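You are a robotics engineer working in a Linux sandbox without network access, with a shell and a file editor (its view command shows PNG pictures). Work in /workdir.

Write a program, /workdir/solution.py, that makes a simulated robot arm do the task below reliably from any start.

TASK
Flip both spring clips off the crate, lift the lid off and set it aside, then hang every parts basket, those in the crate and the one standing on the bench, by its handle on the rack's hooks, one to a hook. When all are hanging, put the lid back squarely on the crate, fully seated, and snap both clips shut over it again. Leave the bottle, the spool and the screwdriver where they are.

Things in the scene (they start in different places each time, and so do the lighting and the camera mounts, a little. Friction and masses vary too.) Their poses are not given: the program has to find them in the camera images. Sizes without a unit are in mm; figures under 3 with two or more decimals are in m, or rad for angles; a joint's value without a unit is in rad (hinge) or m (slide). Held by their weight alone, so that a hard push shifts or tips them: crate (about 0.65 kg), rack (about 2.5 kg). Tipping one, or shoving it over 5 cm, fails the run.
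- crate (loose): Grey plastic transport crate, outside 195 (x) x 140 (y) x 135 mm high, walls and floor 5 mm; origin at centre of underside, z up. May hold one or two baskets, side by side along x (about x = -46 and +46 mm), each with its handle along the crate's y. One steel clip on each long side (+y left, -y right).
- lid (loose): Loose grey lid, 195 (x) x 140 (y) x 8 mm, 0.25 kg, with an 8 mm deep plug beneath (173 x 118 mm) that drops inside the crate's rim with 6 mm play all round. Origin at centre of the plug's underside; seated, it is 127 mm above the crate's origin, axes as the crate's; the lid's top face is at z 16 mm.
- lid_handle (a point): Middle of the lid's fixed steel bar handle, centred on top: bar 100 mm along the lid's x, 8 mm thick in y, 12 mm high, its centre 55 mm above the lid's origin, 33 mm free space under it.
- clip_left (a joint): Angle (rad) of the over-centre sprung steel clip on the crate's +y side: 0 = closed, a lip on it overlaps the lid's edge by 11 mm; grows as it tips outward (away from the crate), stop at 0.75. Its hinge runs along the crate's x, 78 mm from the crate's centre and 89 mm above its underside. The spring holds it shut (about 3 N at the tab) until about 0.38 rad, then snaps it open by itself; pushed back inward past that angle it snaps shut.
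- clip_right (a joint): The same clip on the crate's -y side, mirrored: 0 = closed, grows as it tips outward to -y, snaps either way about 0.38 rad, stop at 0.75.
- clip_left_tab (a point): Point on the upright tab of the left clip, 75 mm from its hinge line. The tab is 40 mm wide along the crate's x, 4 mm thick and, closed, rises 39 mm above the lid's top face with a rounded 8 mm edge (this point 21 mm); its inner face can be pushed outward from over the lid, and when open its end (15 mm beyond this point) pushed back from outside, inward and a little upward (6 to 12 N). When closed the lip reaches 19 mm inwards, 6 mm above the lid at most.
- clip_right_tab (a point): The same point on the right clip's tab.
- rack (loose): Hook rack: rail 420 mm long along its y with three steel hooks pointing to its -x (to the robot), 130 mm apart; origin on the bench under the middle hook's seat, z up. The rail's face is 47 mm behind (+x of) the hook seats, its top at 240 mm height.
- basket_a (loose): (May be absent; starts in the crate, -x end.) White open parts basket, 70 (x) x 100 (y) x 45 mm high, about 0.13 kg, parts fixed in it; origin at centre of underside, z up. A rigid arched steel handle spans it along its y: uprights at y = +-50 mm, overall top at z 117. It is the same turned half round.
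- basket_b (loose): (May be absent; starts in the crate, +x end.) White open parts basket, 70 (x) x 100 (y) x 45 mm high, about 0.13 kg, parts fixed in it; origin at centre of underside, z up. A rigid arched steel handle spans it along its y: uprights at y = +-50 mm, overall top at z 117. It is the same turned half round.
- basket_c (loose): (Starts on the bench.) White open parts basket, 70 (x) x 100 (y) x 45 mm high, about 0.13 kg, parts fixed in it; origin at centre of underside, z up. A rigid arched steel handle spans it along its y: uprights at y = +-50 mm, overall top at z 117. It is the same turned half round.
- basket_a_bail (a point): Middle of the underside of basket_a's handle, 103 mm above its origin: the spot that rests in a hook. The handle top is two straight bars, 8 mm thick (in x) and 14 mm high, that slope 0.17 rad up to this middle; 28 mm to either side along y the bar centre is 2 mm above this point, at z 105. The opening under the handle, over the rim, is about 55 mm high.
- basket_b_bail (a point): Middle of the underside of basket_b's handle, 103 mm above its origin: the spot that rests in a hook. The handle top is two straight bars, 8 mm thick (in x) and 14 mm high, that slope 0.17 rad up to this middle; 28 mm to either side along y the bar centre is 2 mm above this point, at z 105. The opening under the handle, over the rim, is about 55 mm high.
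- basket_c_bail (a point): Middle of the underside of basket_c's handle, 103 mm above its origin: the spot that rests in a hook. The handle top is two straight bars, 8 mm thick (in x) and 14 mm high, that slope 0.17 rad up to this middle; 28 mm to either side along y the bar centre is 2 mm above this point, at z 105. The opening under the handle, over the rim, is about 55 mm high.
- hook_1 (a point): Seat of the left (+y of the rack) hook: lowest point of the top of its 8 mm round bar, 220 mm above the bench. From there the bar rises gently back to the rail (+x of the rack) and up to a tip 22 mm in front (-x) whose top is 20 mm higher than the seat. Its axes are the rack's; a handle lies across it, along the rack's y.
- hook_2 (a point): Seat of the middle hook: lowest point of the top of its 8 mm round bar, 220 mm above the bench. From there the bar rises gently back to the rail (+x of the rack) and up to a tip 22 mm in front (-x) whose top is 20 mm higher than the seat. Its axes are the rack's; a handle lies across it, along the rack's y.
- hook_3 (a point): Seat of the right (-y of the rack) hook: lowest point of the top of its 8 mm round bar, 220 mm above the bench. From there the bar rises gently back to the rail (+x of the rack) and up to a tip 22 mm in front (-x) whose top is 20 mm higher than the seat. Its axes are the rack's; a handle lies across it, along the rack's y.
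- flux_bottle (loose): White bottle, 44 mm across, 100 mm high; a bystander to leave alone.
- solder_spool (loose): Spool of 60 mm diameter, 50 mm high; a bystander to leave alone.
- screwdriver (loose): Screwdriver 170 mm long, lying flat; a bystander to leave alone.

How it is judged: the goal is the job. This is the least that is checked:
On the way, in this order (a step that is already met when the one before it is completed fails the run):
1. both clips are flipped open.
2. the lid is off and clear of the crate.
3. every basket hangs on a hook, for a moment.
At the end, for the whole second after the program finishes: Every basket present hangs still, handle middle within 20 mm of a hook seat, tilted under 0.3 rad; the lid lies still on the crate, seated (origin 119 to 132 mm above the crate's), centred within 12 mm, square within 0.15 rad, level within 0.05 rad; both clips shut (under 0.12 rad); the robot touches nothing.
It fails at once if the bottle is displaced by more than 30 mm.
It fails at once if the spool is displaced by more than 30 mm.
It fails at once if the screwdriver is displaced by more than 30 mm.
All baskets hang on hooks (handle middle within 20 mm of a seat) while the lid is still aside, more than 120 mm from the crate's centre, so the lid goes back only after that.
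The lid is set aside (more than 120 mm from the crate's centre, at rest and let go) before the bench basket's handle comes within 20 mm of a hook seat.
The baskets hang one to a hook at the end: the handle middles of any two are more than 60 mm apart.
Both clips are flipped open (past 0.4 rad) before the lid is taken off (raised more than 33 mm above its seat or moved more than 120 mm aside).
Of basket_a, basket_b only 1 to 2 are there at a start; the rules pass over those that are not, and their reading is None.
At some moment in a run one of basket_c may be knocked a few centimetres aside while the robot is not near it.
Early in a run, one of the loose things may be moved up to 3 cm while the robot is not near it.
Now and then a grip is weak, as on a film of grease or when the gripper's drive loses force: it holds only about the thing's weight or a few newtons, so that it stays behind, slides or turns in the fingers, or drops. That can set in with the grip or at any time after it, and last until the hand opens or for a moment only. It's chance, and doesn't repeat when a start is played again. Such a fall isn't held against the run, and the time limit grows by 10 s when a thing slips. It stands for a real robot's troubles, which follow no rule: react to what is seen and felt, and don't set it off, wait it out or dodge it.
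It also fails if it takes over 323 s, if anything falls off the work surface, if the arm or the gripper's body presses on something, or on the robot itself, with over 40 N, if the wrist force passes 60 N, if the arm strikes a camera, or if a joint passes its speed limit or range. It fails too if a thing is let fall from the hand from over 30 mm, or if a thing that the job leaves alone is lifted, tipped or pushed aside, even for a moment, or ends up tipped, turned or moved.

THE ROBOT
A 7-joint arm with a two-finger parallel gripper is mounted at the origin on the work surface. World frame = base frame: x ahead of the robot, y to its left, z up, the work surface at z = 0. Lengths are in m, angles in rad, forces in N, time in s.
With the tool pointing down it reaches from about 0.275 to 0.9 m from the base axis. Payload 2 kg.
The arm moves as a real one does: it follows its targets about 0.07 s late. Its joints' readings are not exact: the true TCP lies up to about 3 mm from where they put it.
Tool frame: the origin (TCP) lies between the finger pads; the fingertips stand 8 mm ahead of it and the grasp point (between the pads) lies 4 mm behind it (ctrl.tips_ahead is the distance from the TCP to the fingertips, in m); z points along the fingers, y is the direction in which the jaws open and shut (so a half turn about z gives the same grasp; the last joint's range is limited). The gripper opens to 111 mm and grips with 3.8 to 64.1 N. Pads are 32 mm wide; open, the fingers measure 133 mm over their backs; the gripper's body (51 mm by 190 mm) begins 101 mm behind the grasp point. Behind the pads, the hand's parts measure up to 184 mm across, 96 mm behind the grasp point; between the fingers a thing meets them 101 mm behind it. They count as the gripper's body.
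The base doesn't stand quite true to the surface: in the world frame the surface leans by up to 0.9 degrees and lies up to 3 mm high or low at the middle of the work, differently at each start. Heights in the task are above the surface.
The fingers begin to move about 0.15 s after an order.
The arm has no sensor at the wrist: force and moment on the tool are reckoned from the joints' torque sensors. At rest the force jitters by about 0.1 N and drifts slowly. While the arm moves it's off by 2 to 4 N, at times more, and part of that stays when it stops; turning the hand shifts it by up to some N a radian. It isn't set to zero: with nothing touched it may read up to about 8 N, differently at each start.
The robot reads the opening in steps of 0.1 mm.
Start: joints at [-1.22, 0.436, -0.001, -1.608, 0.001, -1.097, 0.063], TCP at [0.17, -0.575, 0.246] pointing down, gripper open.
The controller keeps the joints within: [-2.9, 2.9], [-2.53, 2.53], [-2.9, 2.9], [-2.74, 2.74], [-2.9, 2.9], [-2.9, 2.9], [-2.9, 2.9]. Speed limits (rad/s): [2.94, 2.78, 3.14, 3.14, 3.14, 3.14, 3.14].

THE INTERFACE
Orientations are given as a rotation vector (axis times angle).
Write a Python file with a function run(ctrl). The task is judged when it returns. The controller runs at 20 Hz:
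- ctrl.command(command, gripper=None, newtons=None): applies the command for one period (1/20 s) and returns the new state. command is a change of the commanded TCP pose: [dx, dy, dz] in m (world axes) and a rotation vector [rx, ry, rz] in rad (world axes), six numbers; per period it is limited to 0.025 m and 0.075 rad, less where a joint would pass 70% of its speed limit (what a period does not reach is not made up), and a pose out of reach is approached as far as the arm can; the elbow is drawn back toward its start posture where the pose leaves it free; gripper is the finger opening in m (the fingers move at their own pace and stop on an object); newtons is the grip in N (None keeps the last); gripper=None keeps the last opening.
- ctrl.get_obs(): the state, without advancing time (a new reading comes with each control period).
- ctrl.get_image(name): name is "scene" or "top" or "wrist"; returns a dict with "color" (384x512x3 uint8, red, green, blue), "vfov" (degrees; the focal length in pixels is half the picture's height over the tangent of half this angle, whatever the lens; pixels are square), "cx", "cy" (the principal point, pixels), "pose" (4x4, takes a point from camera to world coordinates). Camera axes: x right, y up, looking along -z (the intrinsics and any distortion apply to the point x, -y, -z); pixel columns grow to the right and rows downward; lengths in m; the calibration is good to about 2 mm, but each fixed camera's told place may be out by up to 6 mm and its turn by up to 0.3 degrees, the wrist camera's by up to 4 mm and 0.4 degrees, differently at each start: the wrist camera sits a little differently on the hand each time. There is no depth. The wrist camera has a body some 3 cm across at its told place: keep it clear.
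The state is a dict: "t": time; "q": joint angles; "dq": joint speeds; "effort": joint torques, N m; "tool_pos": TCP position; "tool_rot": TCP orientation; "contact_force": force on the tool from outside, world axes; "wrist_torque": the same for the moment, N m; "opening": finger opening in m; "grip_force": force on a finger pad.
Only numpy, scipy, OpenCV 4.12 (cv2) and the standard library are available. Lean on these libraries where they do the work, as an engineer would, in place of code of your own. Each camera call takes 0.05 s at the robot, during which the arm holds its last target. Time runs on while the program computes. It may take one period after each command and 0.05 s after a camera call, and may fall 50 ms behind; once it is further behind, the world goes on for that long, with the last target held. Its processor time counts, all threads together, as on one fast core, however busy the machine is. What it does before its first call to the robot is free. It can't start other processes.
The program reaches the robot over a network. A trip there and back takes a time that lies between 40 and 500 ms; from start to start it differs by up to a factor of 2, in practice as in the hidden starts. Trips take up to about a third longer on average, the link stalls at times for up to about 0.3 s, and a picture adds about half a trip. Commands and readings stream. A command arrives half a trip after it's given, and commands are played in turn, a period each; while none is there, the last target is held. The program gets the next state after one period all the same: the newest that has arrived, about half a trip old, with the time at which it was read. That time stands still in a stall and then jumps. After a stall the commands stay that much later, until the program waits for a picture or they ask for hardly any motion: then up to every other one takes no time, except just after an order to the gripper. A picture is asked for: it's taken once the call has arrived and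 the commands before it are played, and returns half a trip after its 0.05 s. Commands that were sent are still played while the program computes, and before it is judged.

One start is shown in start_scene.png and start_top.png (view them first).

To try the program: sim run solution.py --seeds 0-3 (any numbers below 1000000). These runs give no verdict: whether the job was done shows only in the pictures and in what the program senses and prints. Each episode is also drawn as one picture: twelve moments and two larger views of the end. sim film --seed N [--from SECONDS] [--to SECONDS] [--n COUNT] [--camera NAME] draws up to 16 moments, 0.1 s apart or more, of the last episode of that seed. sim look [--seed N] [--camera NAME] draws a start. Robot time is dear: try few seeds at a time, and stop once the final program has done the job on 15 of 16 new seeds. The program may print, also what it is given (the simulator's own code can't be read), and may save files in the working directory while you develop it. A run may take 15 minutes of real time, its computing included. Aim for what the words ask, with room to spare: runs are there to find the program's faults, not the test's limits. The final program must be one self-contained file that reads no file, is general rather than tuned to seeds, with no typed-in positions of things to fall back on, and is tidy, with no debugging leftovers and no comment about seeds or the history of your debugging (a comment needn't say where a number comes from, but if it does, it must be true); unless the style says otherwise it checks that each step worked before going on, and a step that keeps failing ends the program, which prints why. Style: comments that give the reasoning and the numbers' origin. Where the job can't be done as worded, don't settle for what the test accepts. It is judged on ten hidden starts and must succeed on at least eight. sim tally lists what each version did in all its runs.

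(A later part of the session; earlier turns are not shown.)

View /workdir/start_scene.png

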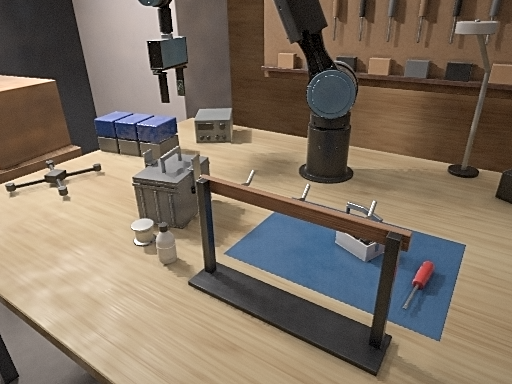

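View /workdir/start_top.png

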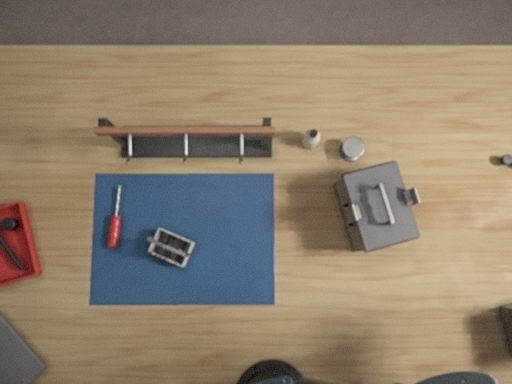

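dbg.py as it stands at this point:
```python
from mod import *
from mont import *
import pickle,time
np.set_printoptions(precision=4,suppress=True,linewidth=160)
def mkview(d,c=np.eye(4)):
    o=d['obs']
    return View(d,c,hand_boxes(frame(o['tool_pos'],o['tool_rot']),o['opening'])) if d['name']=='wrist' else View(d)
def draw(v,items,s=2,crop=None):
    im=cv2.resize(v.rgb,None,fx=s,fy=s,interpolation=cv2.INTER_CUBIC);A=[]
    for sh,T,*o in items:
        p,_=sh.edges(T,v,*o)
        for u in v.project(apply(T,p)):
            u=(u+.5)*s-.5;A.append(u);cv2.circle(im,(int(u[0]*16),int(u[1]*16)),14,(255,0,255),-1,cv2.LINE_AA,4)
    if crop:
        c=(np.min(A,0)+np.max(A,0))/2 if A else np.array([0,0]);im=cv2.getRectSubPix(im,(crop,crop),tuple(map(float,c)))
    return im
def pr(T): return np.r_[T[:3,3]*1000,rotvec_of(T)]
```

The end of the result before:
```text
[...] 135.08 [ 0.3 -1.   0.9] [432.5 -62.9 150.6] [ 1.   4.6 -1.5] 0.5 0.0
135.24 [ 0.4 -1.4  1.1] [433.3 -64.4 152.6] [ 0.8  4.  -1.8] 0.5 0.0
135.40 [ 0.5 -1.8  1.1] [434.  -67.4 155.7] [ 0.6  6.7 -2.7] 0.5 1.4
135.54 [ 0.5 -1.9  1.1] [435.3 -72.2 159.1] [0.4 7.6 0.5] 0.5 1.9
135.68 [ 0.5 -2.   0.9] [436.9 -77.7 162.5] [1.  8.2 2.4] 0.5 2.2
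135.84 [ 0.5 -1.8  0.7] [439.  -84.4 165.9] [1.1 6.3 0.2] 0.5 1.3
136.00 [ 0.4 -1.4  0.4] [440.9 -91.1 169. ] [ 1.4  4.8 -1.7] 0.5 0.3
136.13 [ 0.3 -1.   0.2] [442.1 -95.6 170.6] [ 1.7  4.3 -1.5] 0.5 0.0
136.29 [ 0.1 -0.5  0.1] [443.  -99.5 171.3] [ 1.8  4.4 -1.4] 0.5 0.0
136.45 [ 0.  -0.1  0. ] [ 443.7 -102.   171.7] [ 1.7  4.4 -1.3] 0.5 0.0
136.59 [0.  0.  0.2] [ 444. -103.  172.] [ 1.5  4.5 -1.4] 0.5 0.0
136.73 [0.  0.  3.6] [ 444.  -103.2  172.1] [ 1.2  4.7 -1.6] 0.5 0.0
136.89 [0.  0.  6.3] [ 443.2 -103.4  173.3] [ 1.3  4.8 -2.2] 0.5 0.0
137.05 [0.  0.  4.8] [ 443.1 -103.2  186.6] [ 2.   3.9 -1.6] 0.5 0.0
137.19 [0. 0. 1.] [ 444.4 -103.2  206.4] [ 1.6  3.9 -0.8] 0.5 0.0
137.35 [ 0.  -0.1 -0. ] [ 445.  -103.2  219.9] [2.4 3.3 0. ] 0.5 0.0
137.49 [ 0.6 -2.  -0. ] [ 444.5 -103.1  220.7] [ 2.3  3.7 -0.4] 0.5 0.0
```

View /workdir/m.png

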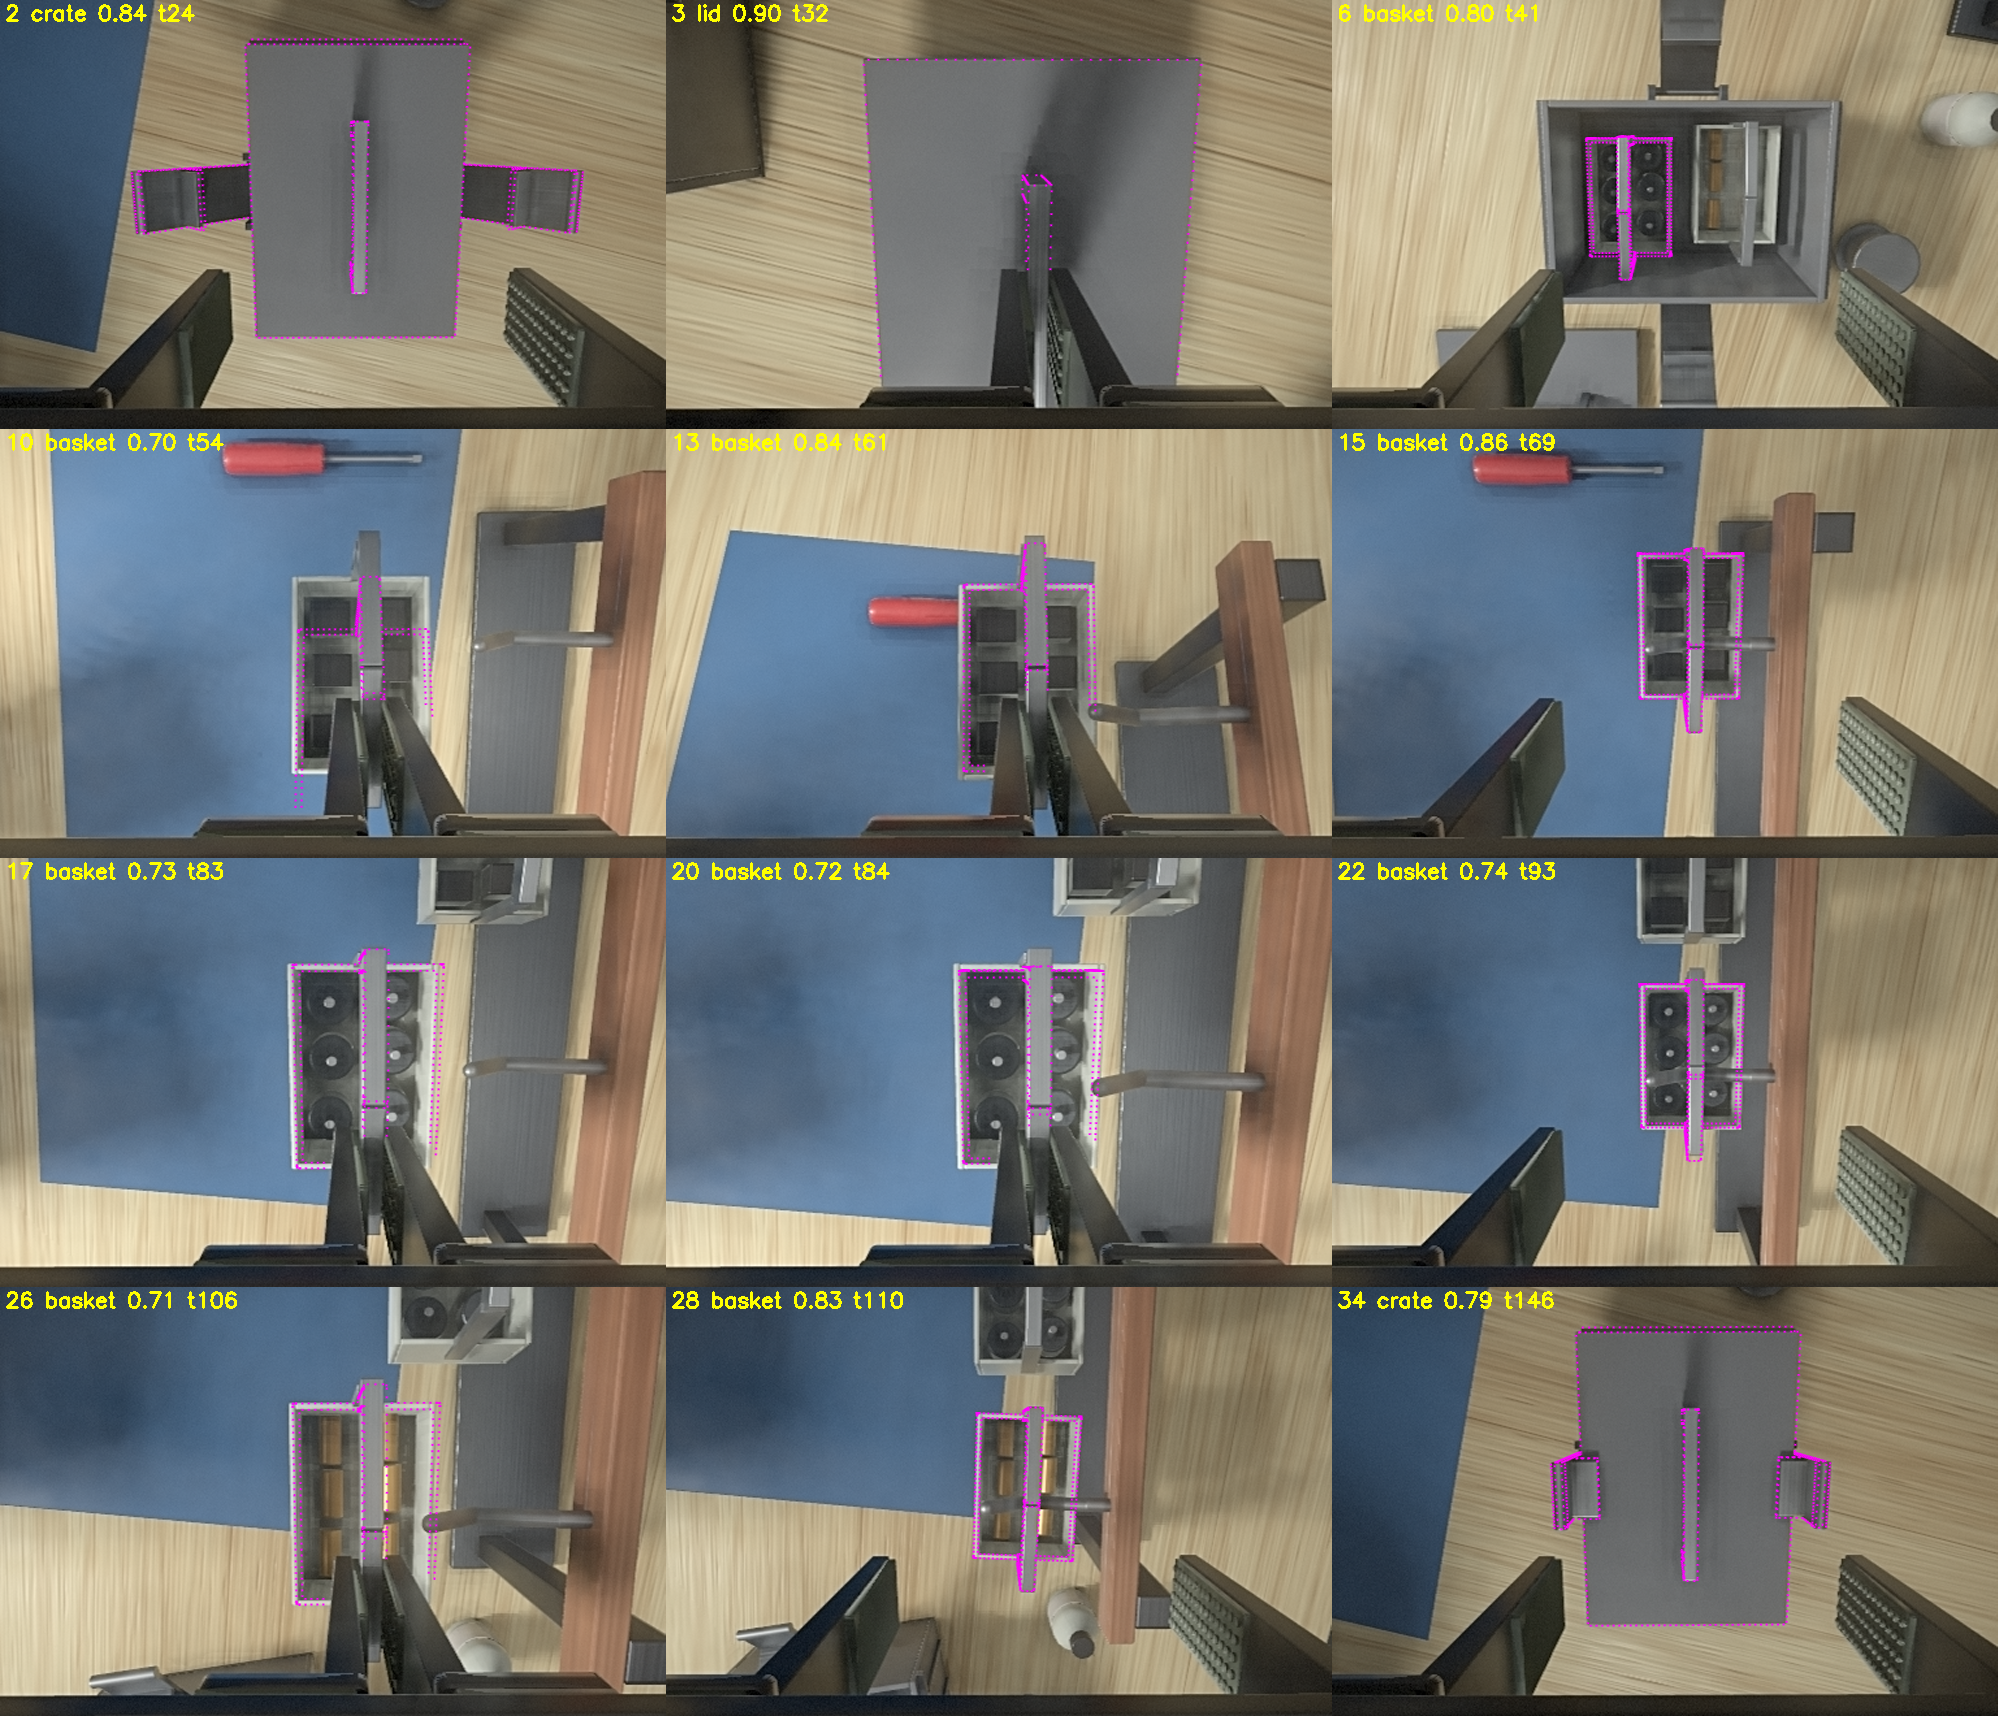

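```bash
cd /workdir; python3 -c "
from dbg import *
G=pickle.load(open('d/r2203269.pkl','rb'));I=G['img']
mont([I[i]['color'][190:320,a:a+170] for i,a in ((2,50),(2,342),(11,50),(11,342),(7,200),(4,200))],'m.png',2,5)
for i in (2,11,7,4):print(I[i]['obs']['opening'])
"
```

View /workdir/m.png

```text
0.11102
0.11102
0.007686
0.000488
```

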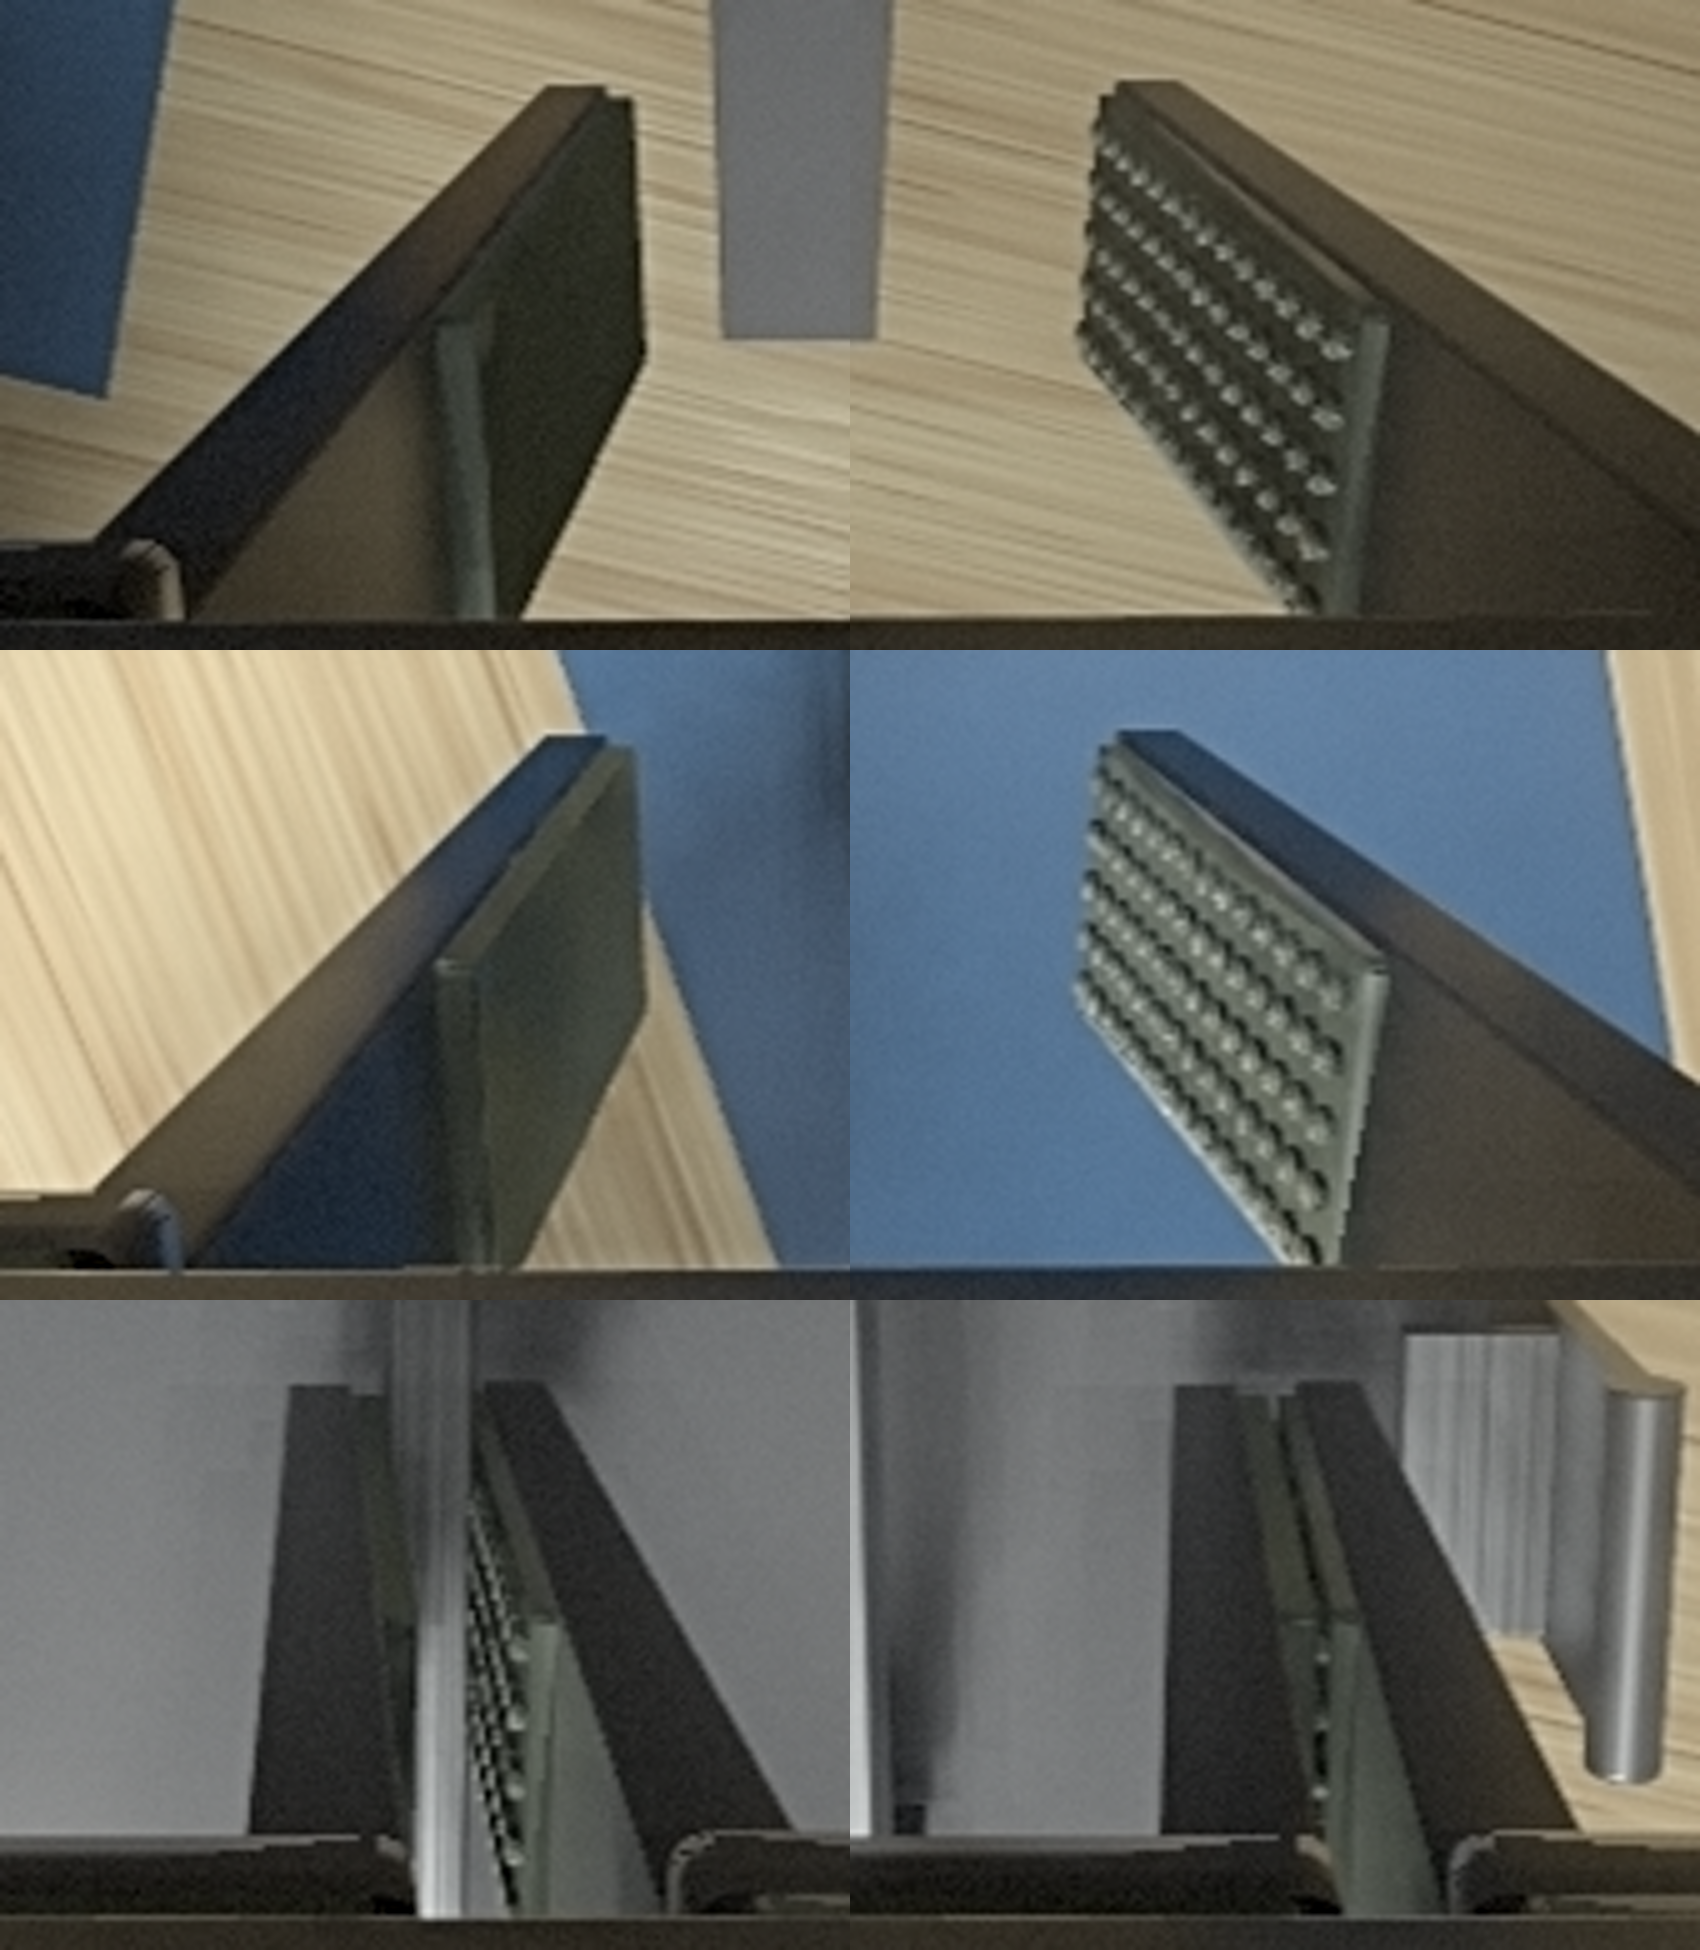

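```bash
cd /workdir; cat > t4.py <<'E'
from dbg import *
G=pickle.load(open('d/r2203269.pkl','rb'));I=G['img'];E=G['ev']
P0=dict(fo=10,fi=4,fx=16,fz=8,pi=1,px=15,pz=7,pb=-40)
names=list(P0);n=len(names)
def fing(p,op):
    g=type('o',(),dict(zip(names,p)));y=op*500
    return Shape([b for s in(-1,1) for b in(box((-g.fx,g.fx),(s*(y+g.fi),s*(y+g.fo)),(-80,g.fz)),box((-g.px,g.px),(s*(y+g.pi),s*(y+g.fi+1)),(g.pb,g.pz)))],step=1.53*MM)
# (kind, image)
use=[('c',1),('c',2)]+[('f',i) for i in(1,2,3,4,7,10,11,12,20,21)]
C=crate_shape((0,0),True)
x=np.r_[list(P0.values()),472.1,-210.8,0,0,9,268,1.6,0,0,1,-3,0].astype(float);x0=x.copy();x0[-6:]=0;sig=np.r_[[3]*n,[10]*6,2.5,2.5,2.5,4,4,4]
V={i:mkview(I[i]) for _,i in use}
def tool(i):o=I[i]['obs'];return frame(o['tool_pos'],o['tool_rot'])
def model(x,k,i):
    return (C,frame(x[n:n+3]*MM,x[n+3:n+6]*MM)) if k=='c' else (fing(x[:n],I[i]['obs']['opening']),tool(i)),V[i].told@frame(x[-6:-3]*MM,x[-3:]*MM)
for reach in(4,3,3,2,2,1.5,1.5):
    J=[];r=[];st=[]
    for k,i in use:
        v=V[i];(S,T),P=model(x,k,i);v.pose=P;w=apply(T,S.points);u=v.project(w)
        keep=v.shows(u)&~hidden(w,P[:3,3],S.at(T)+(v.hand if k=='c' else v.hand[:1]))&(S.radii==0);u=u[keep]
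        tg,nr,wt,sh=v.match(w[keep],S.along[keep]@T[:3,:3].T,reach)
        wt=np.sqrt(wt/(1+(2.5*sh/reach)**2))*(1 if k=='c' else .5);nr=nr*wt[:,None];r.append(((tg-u)*nr).sum(1));Jk=[];st.append(np.median(abs(sh[wt>0])))
        for j in range(len(x)):
            xx=x.copy();xx[j]+=1e-5;(S2,T2),P2=model(xx,k,i)
            if len(S2.points)!=len(keep):S2=S
            Jk.append(((v.project(apply(T2,S2.points[keep]),P2)-u)*nr).sum(1)/1e-5)
        J.append(np.array(Jk).T)
    J=np.vstack(J+[np.diag(1/sig)]);r=np.concatenate(r+[(x0-x)/sig]);x+=np.linalg.lstsq(J,r)[0]
sd=np.sqrt(np.diag(inv(J.T@J)))
print(np.array(st));print({a:(round(float(b),1),round(float(c),1)) for a,b,c in zip(names,x,sd)});print(x[n:].reshape(2,6),sd[-6:])
out=[]
for i in(2,12,7):
    (S,T),P=model(x,'f',i);V[i].hand=V[i].hand[:1];out.append(draw(V[i],[(S,T)],3)[550:960])
mont(out,'m.png',1)
E
python3 t4.py
```

View /workdir/m.png

```text
[0.4282 0.4697 0.5227 0.6268 1.0053 1.2066 1.0414 0.7502 0.6815 0.8985 0.8007 0.9776]
{'fo': (10.4, 0.1), 'fi': (3.6, 0.1), 'fx': (14.9, 0.2), 'fz': (7.8, 1.0), 'pi': (0.9, 0.1), 'px': (15.5, 0.1), 'pz': (7.6, 0.8), 'pb': (-41.9, 0.8)}
[[ 473.4105 -210.7224    0.5394    4.9439   10.7127  267.5185]
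 [   1.6925   -0.2604    1.0436    5.216    -5.4459   -0.2152]] [0.1411 0.3023 0.6797 0.89   0.5757 0.97  ]
```

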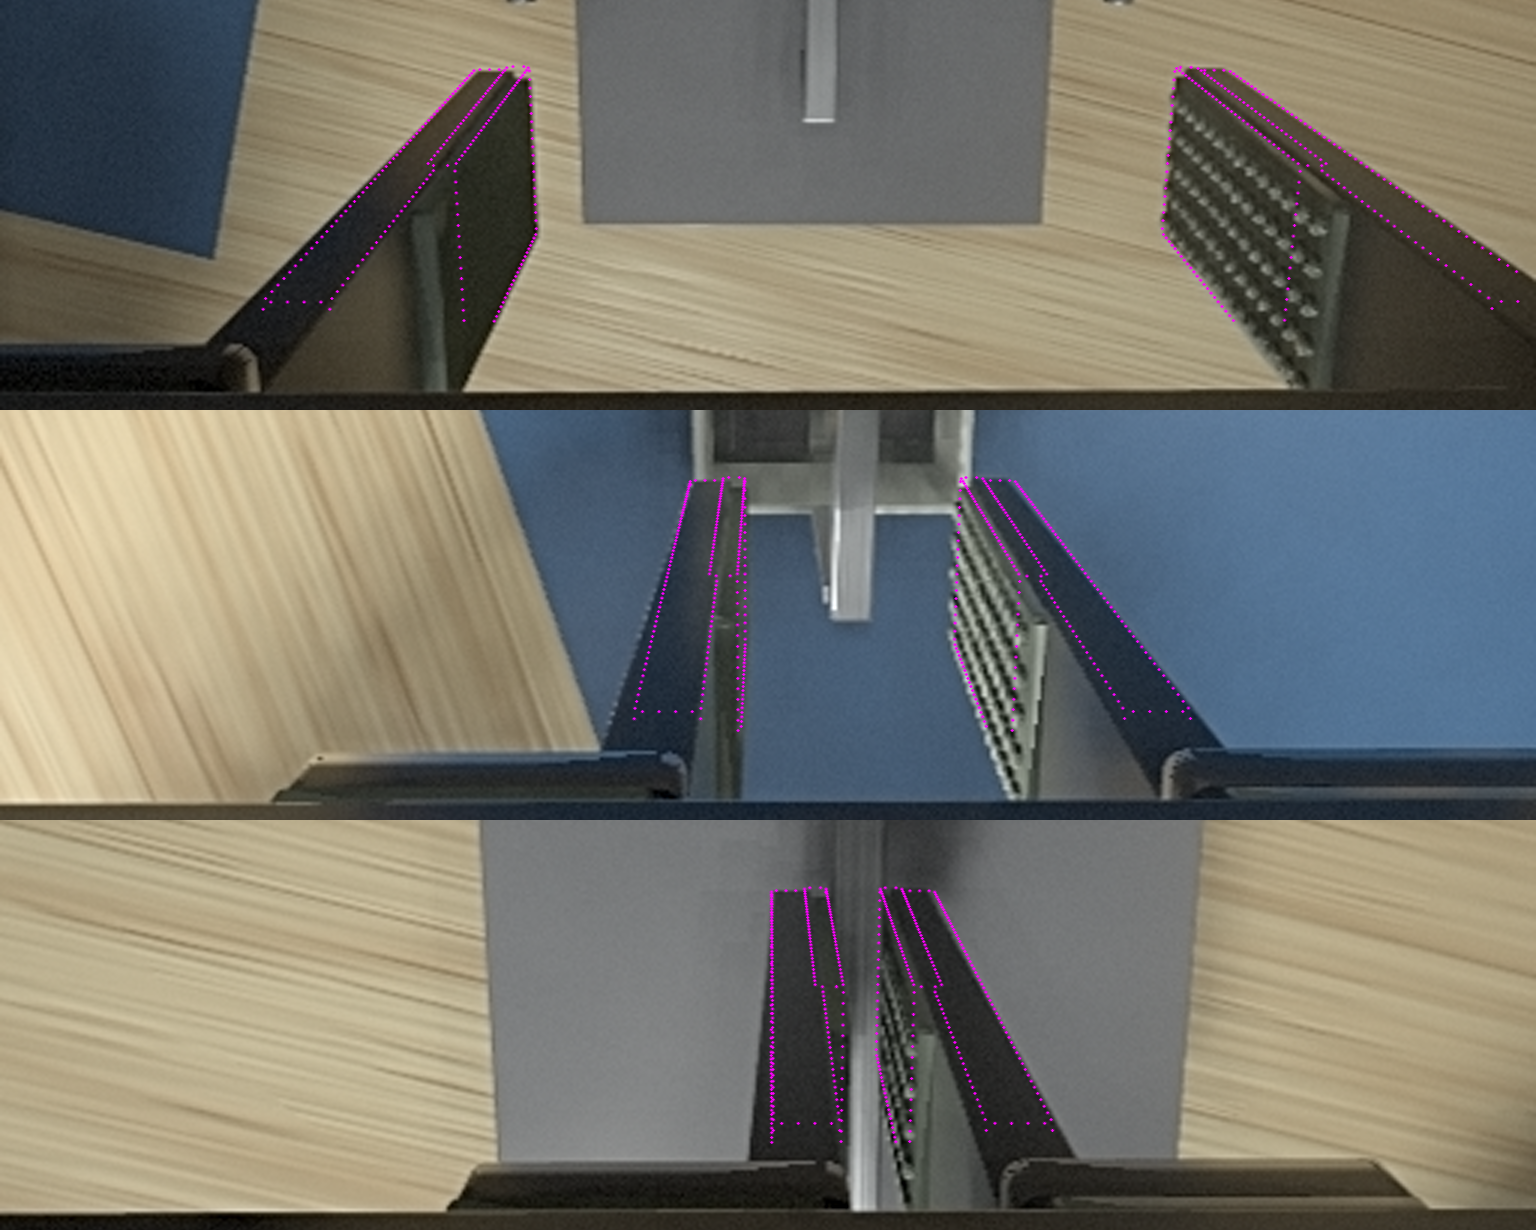

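```bash
cd /workdir; python3 - <<'E'
s=open('t4.py').read()
s=s.replace("dict(fo=10,fi=4,fx=16,fz=8,pi=1,px=15,pz=7,pb=-40)","dict(fo=10,fr=12,fx=15,pi=1,px=15,pz=7.5)")
a=s.index("    return Shape([b for s");b=s.index("# (kind")
s=s[:a]+"""    return Shape([],[r for s in(-1,1) for r in(((g.fx,s*(y+4.5),8),(g.fx,s*(y+9.5),8),0),((g.fx,s*(y+g.fo),8),(g.fx,s*(y+g.fr),-80),0),((13,s*(y+g.pi),g.pz),(-13,s*(y+g.pi),g.pz),0),((-g.px,s*(y+g.pi),5),(-g.px,s*(y+g.pi),-25),0))[:4 if op>.03 else 2]],step=4.1*MM)
"""+s[b:]
s=s.replace("(1 if k=='c' else .5)","1").replace("(4,3,3,2,2,1.5,1.5)","(6,5,4,3,3,2,2,1.5,1.5)")
open('t4.py','w').write(s)
E
python3 t4.py
```

```text
[0.48   0.5354 0.1412 0.0764 0.1654 0.6122 0.1714 0.1898 0.2649 0.2618 1.0271 0.3178]
{'fo': (9.3, 0.1), 'fr': (11.6, 0.0), 'fx': (15.5, 0.2), 'pi': (-0.1, 0.1), 'px': (13.6, 0.3), 'pz': (5.0, 0.5)}
[[ 472.79   -210.6758   -0.0823    6.0077   13.9603  261.8261]
 [   3.3005    1.2639    0.5347    1.1193    0.1325   -4.5204]] [0.0677 0.4577 0.3488 1.1751 0.3504 0.3967]
```

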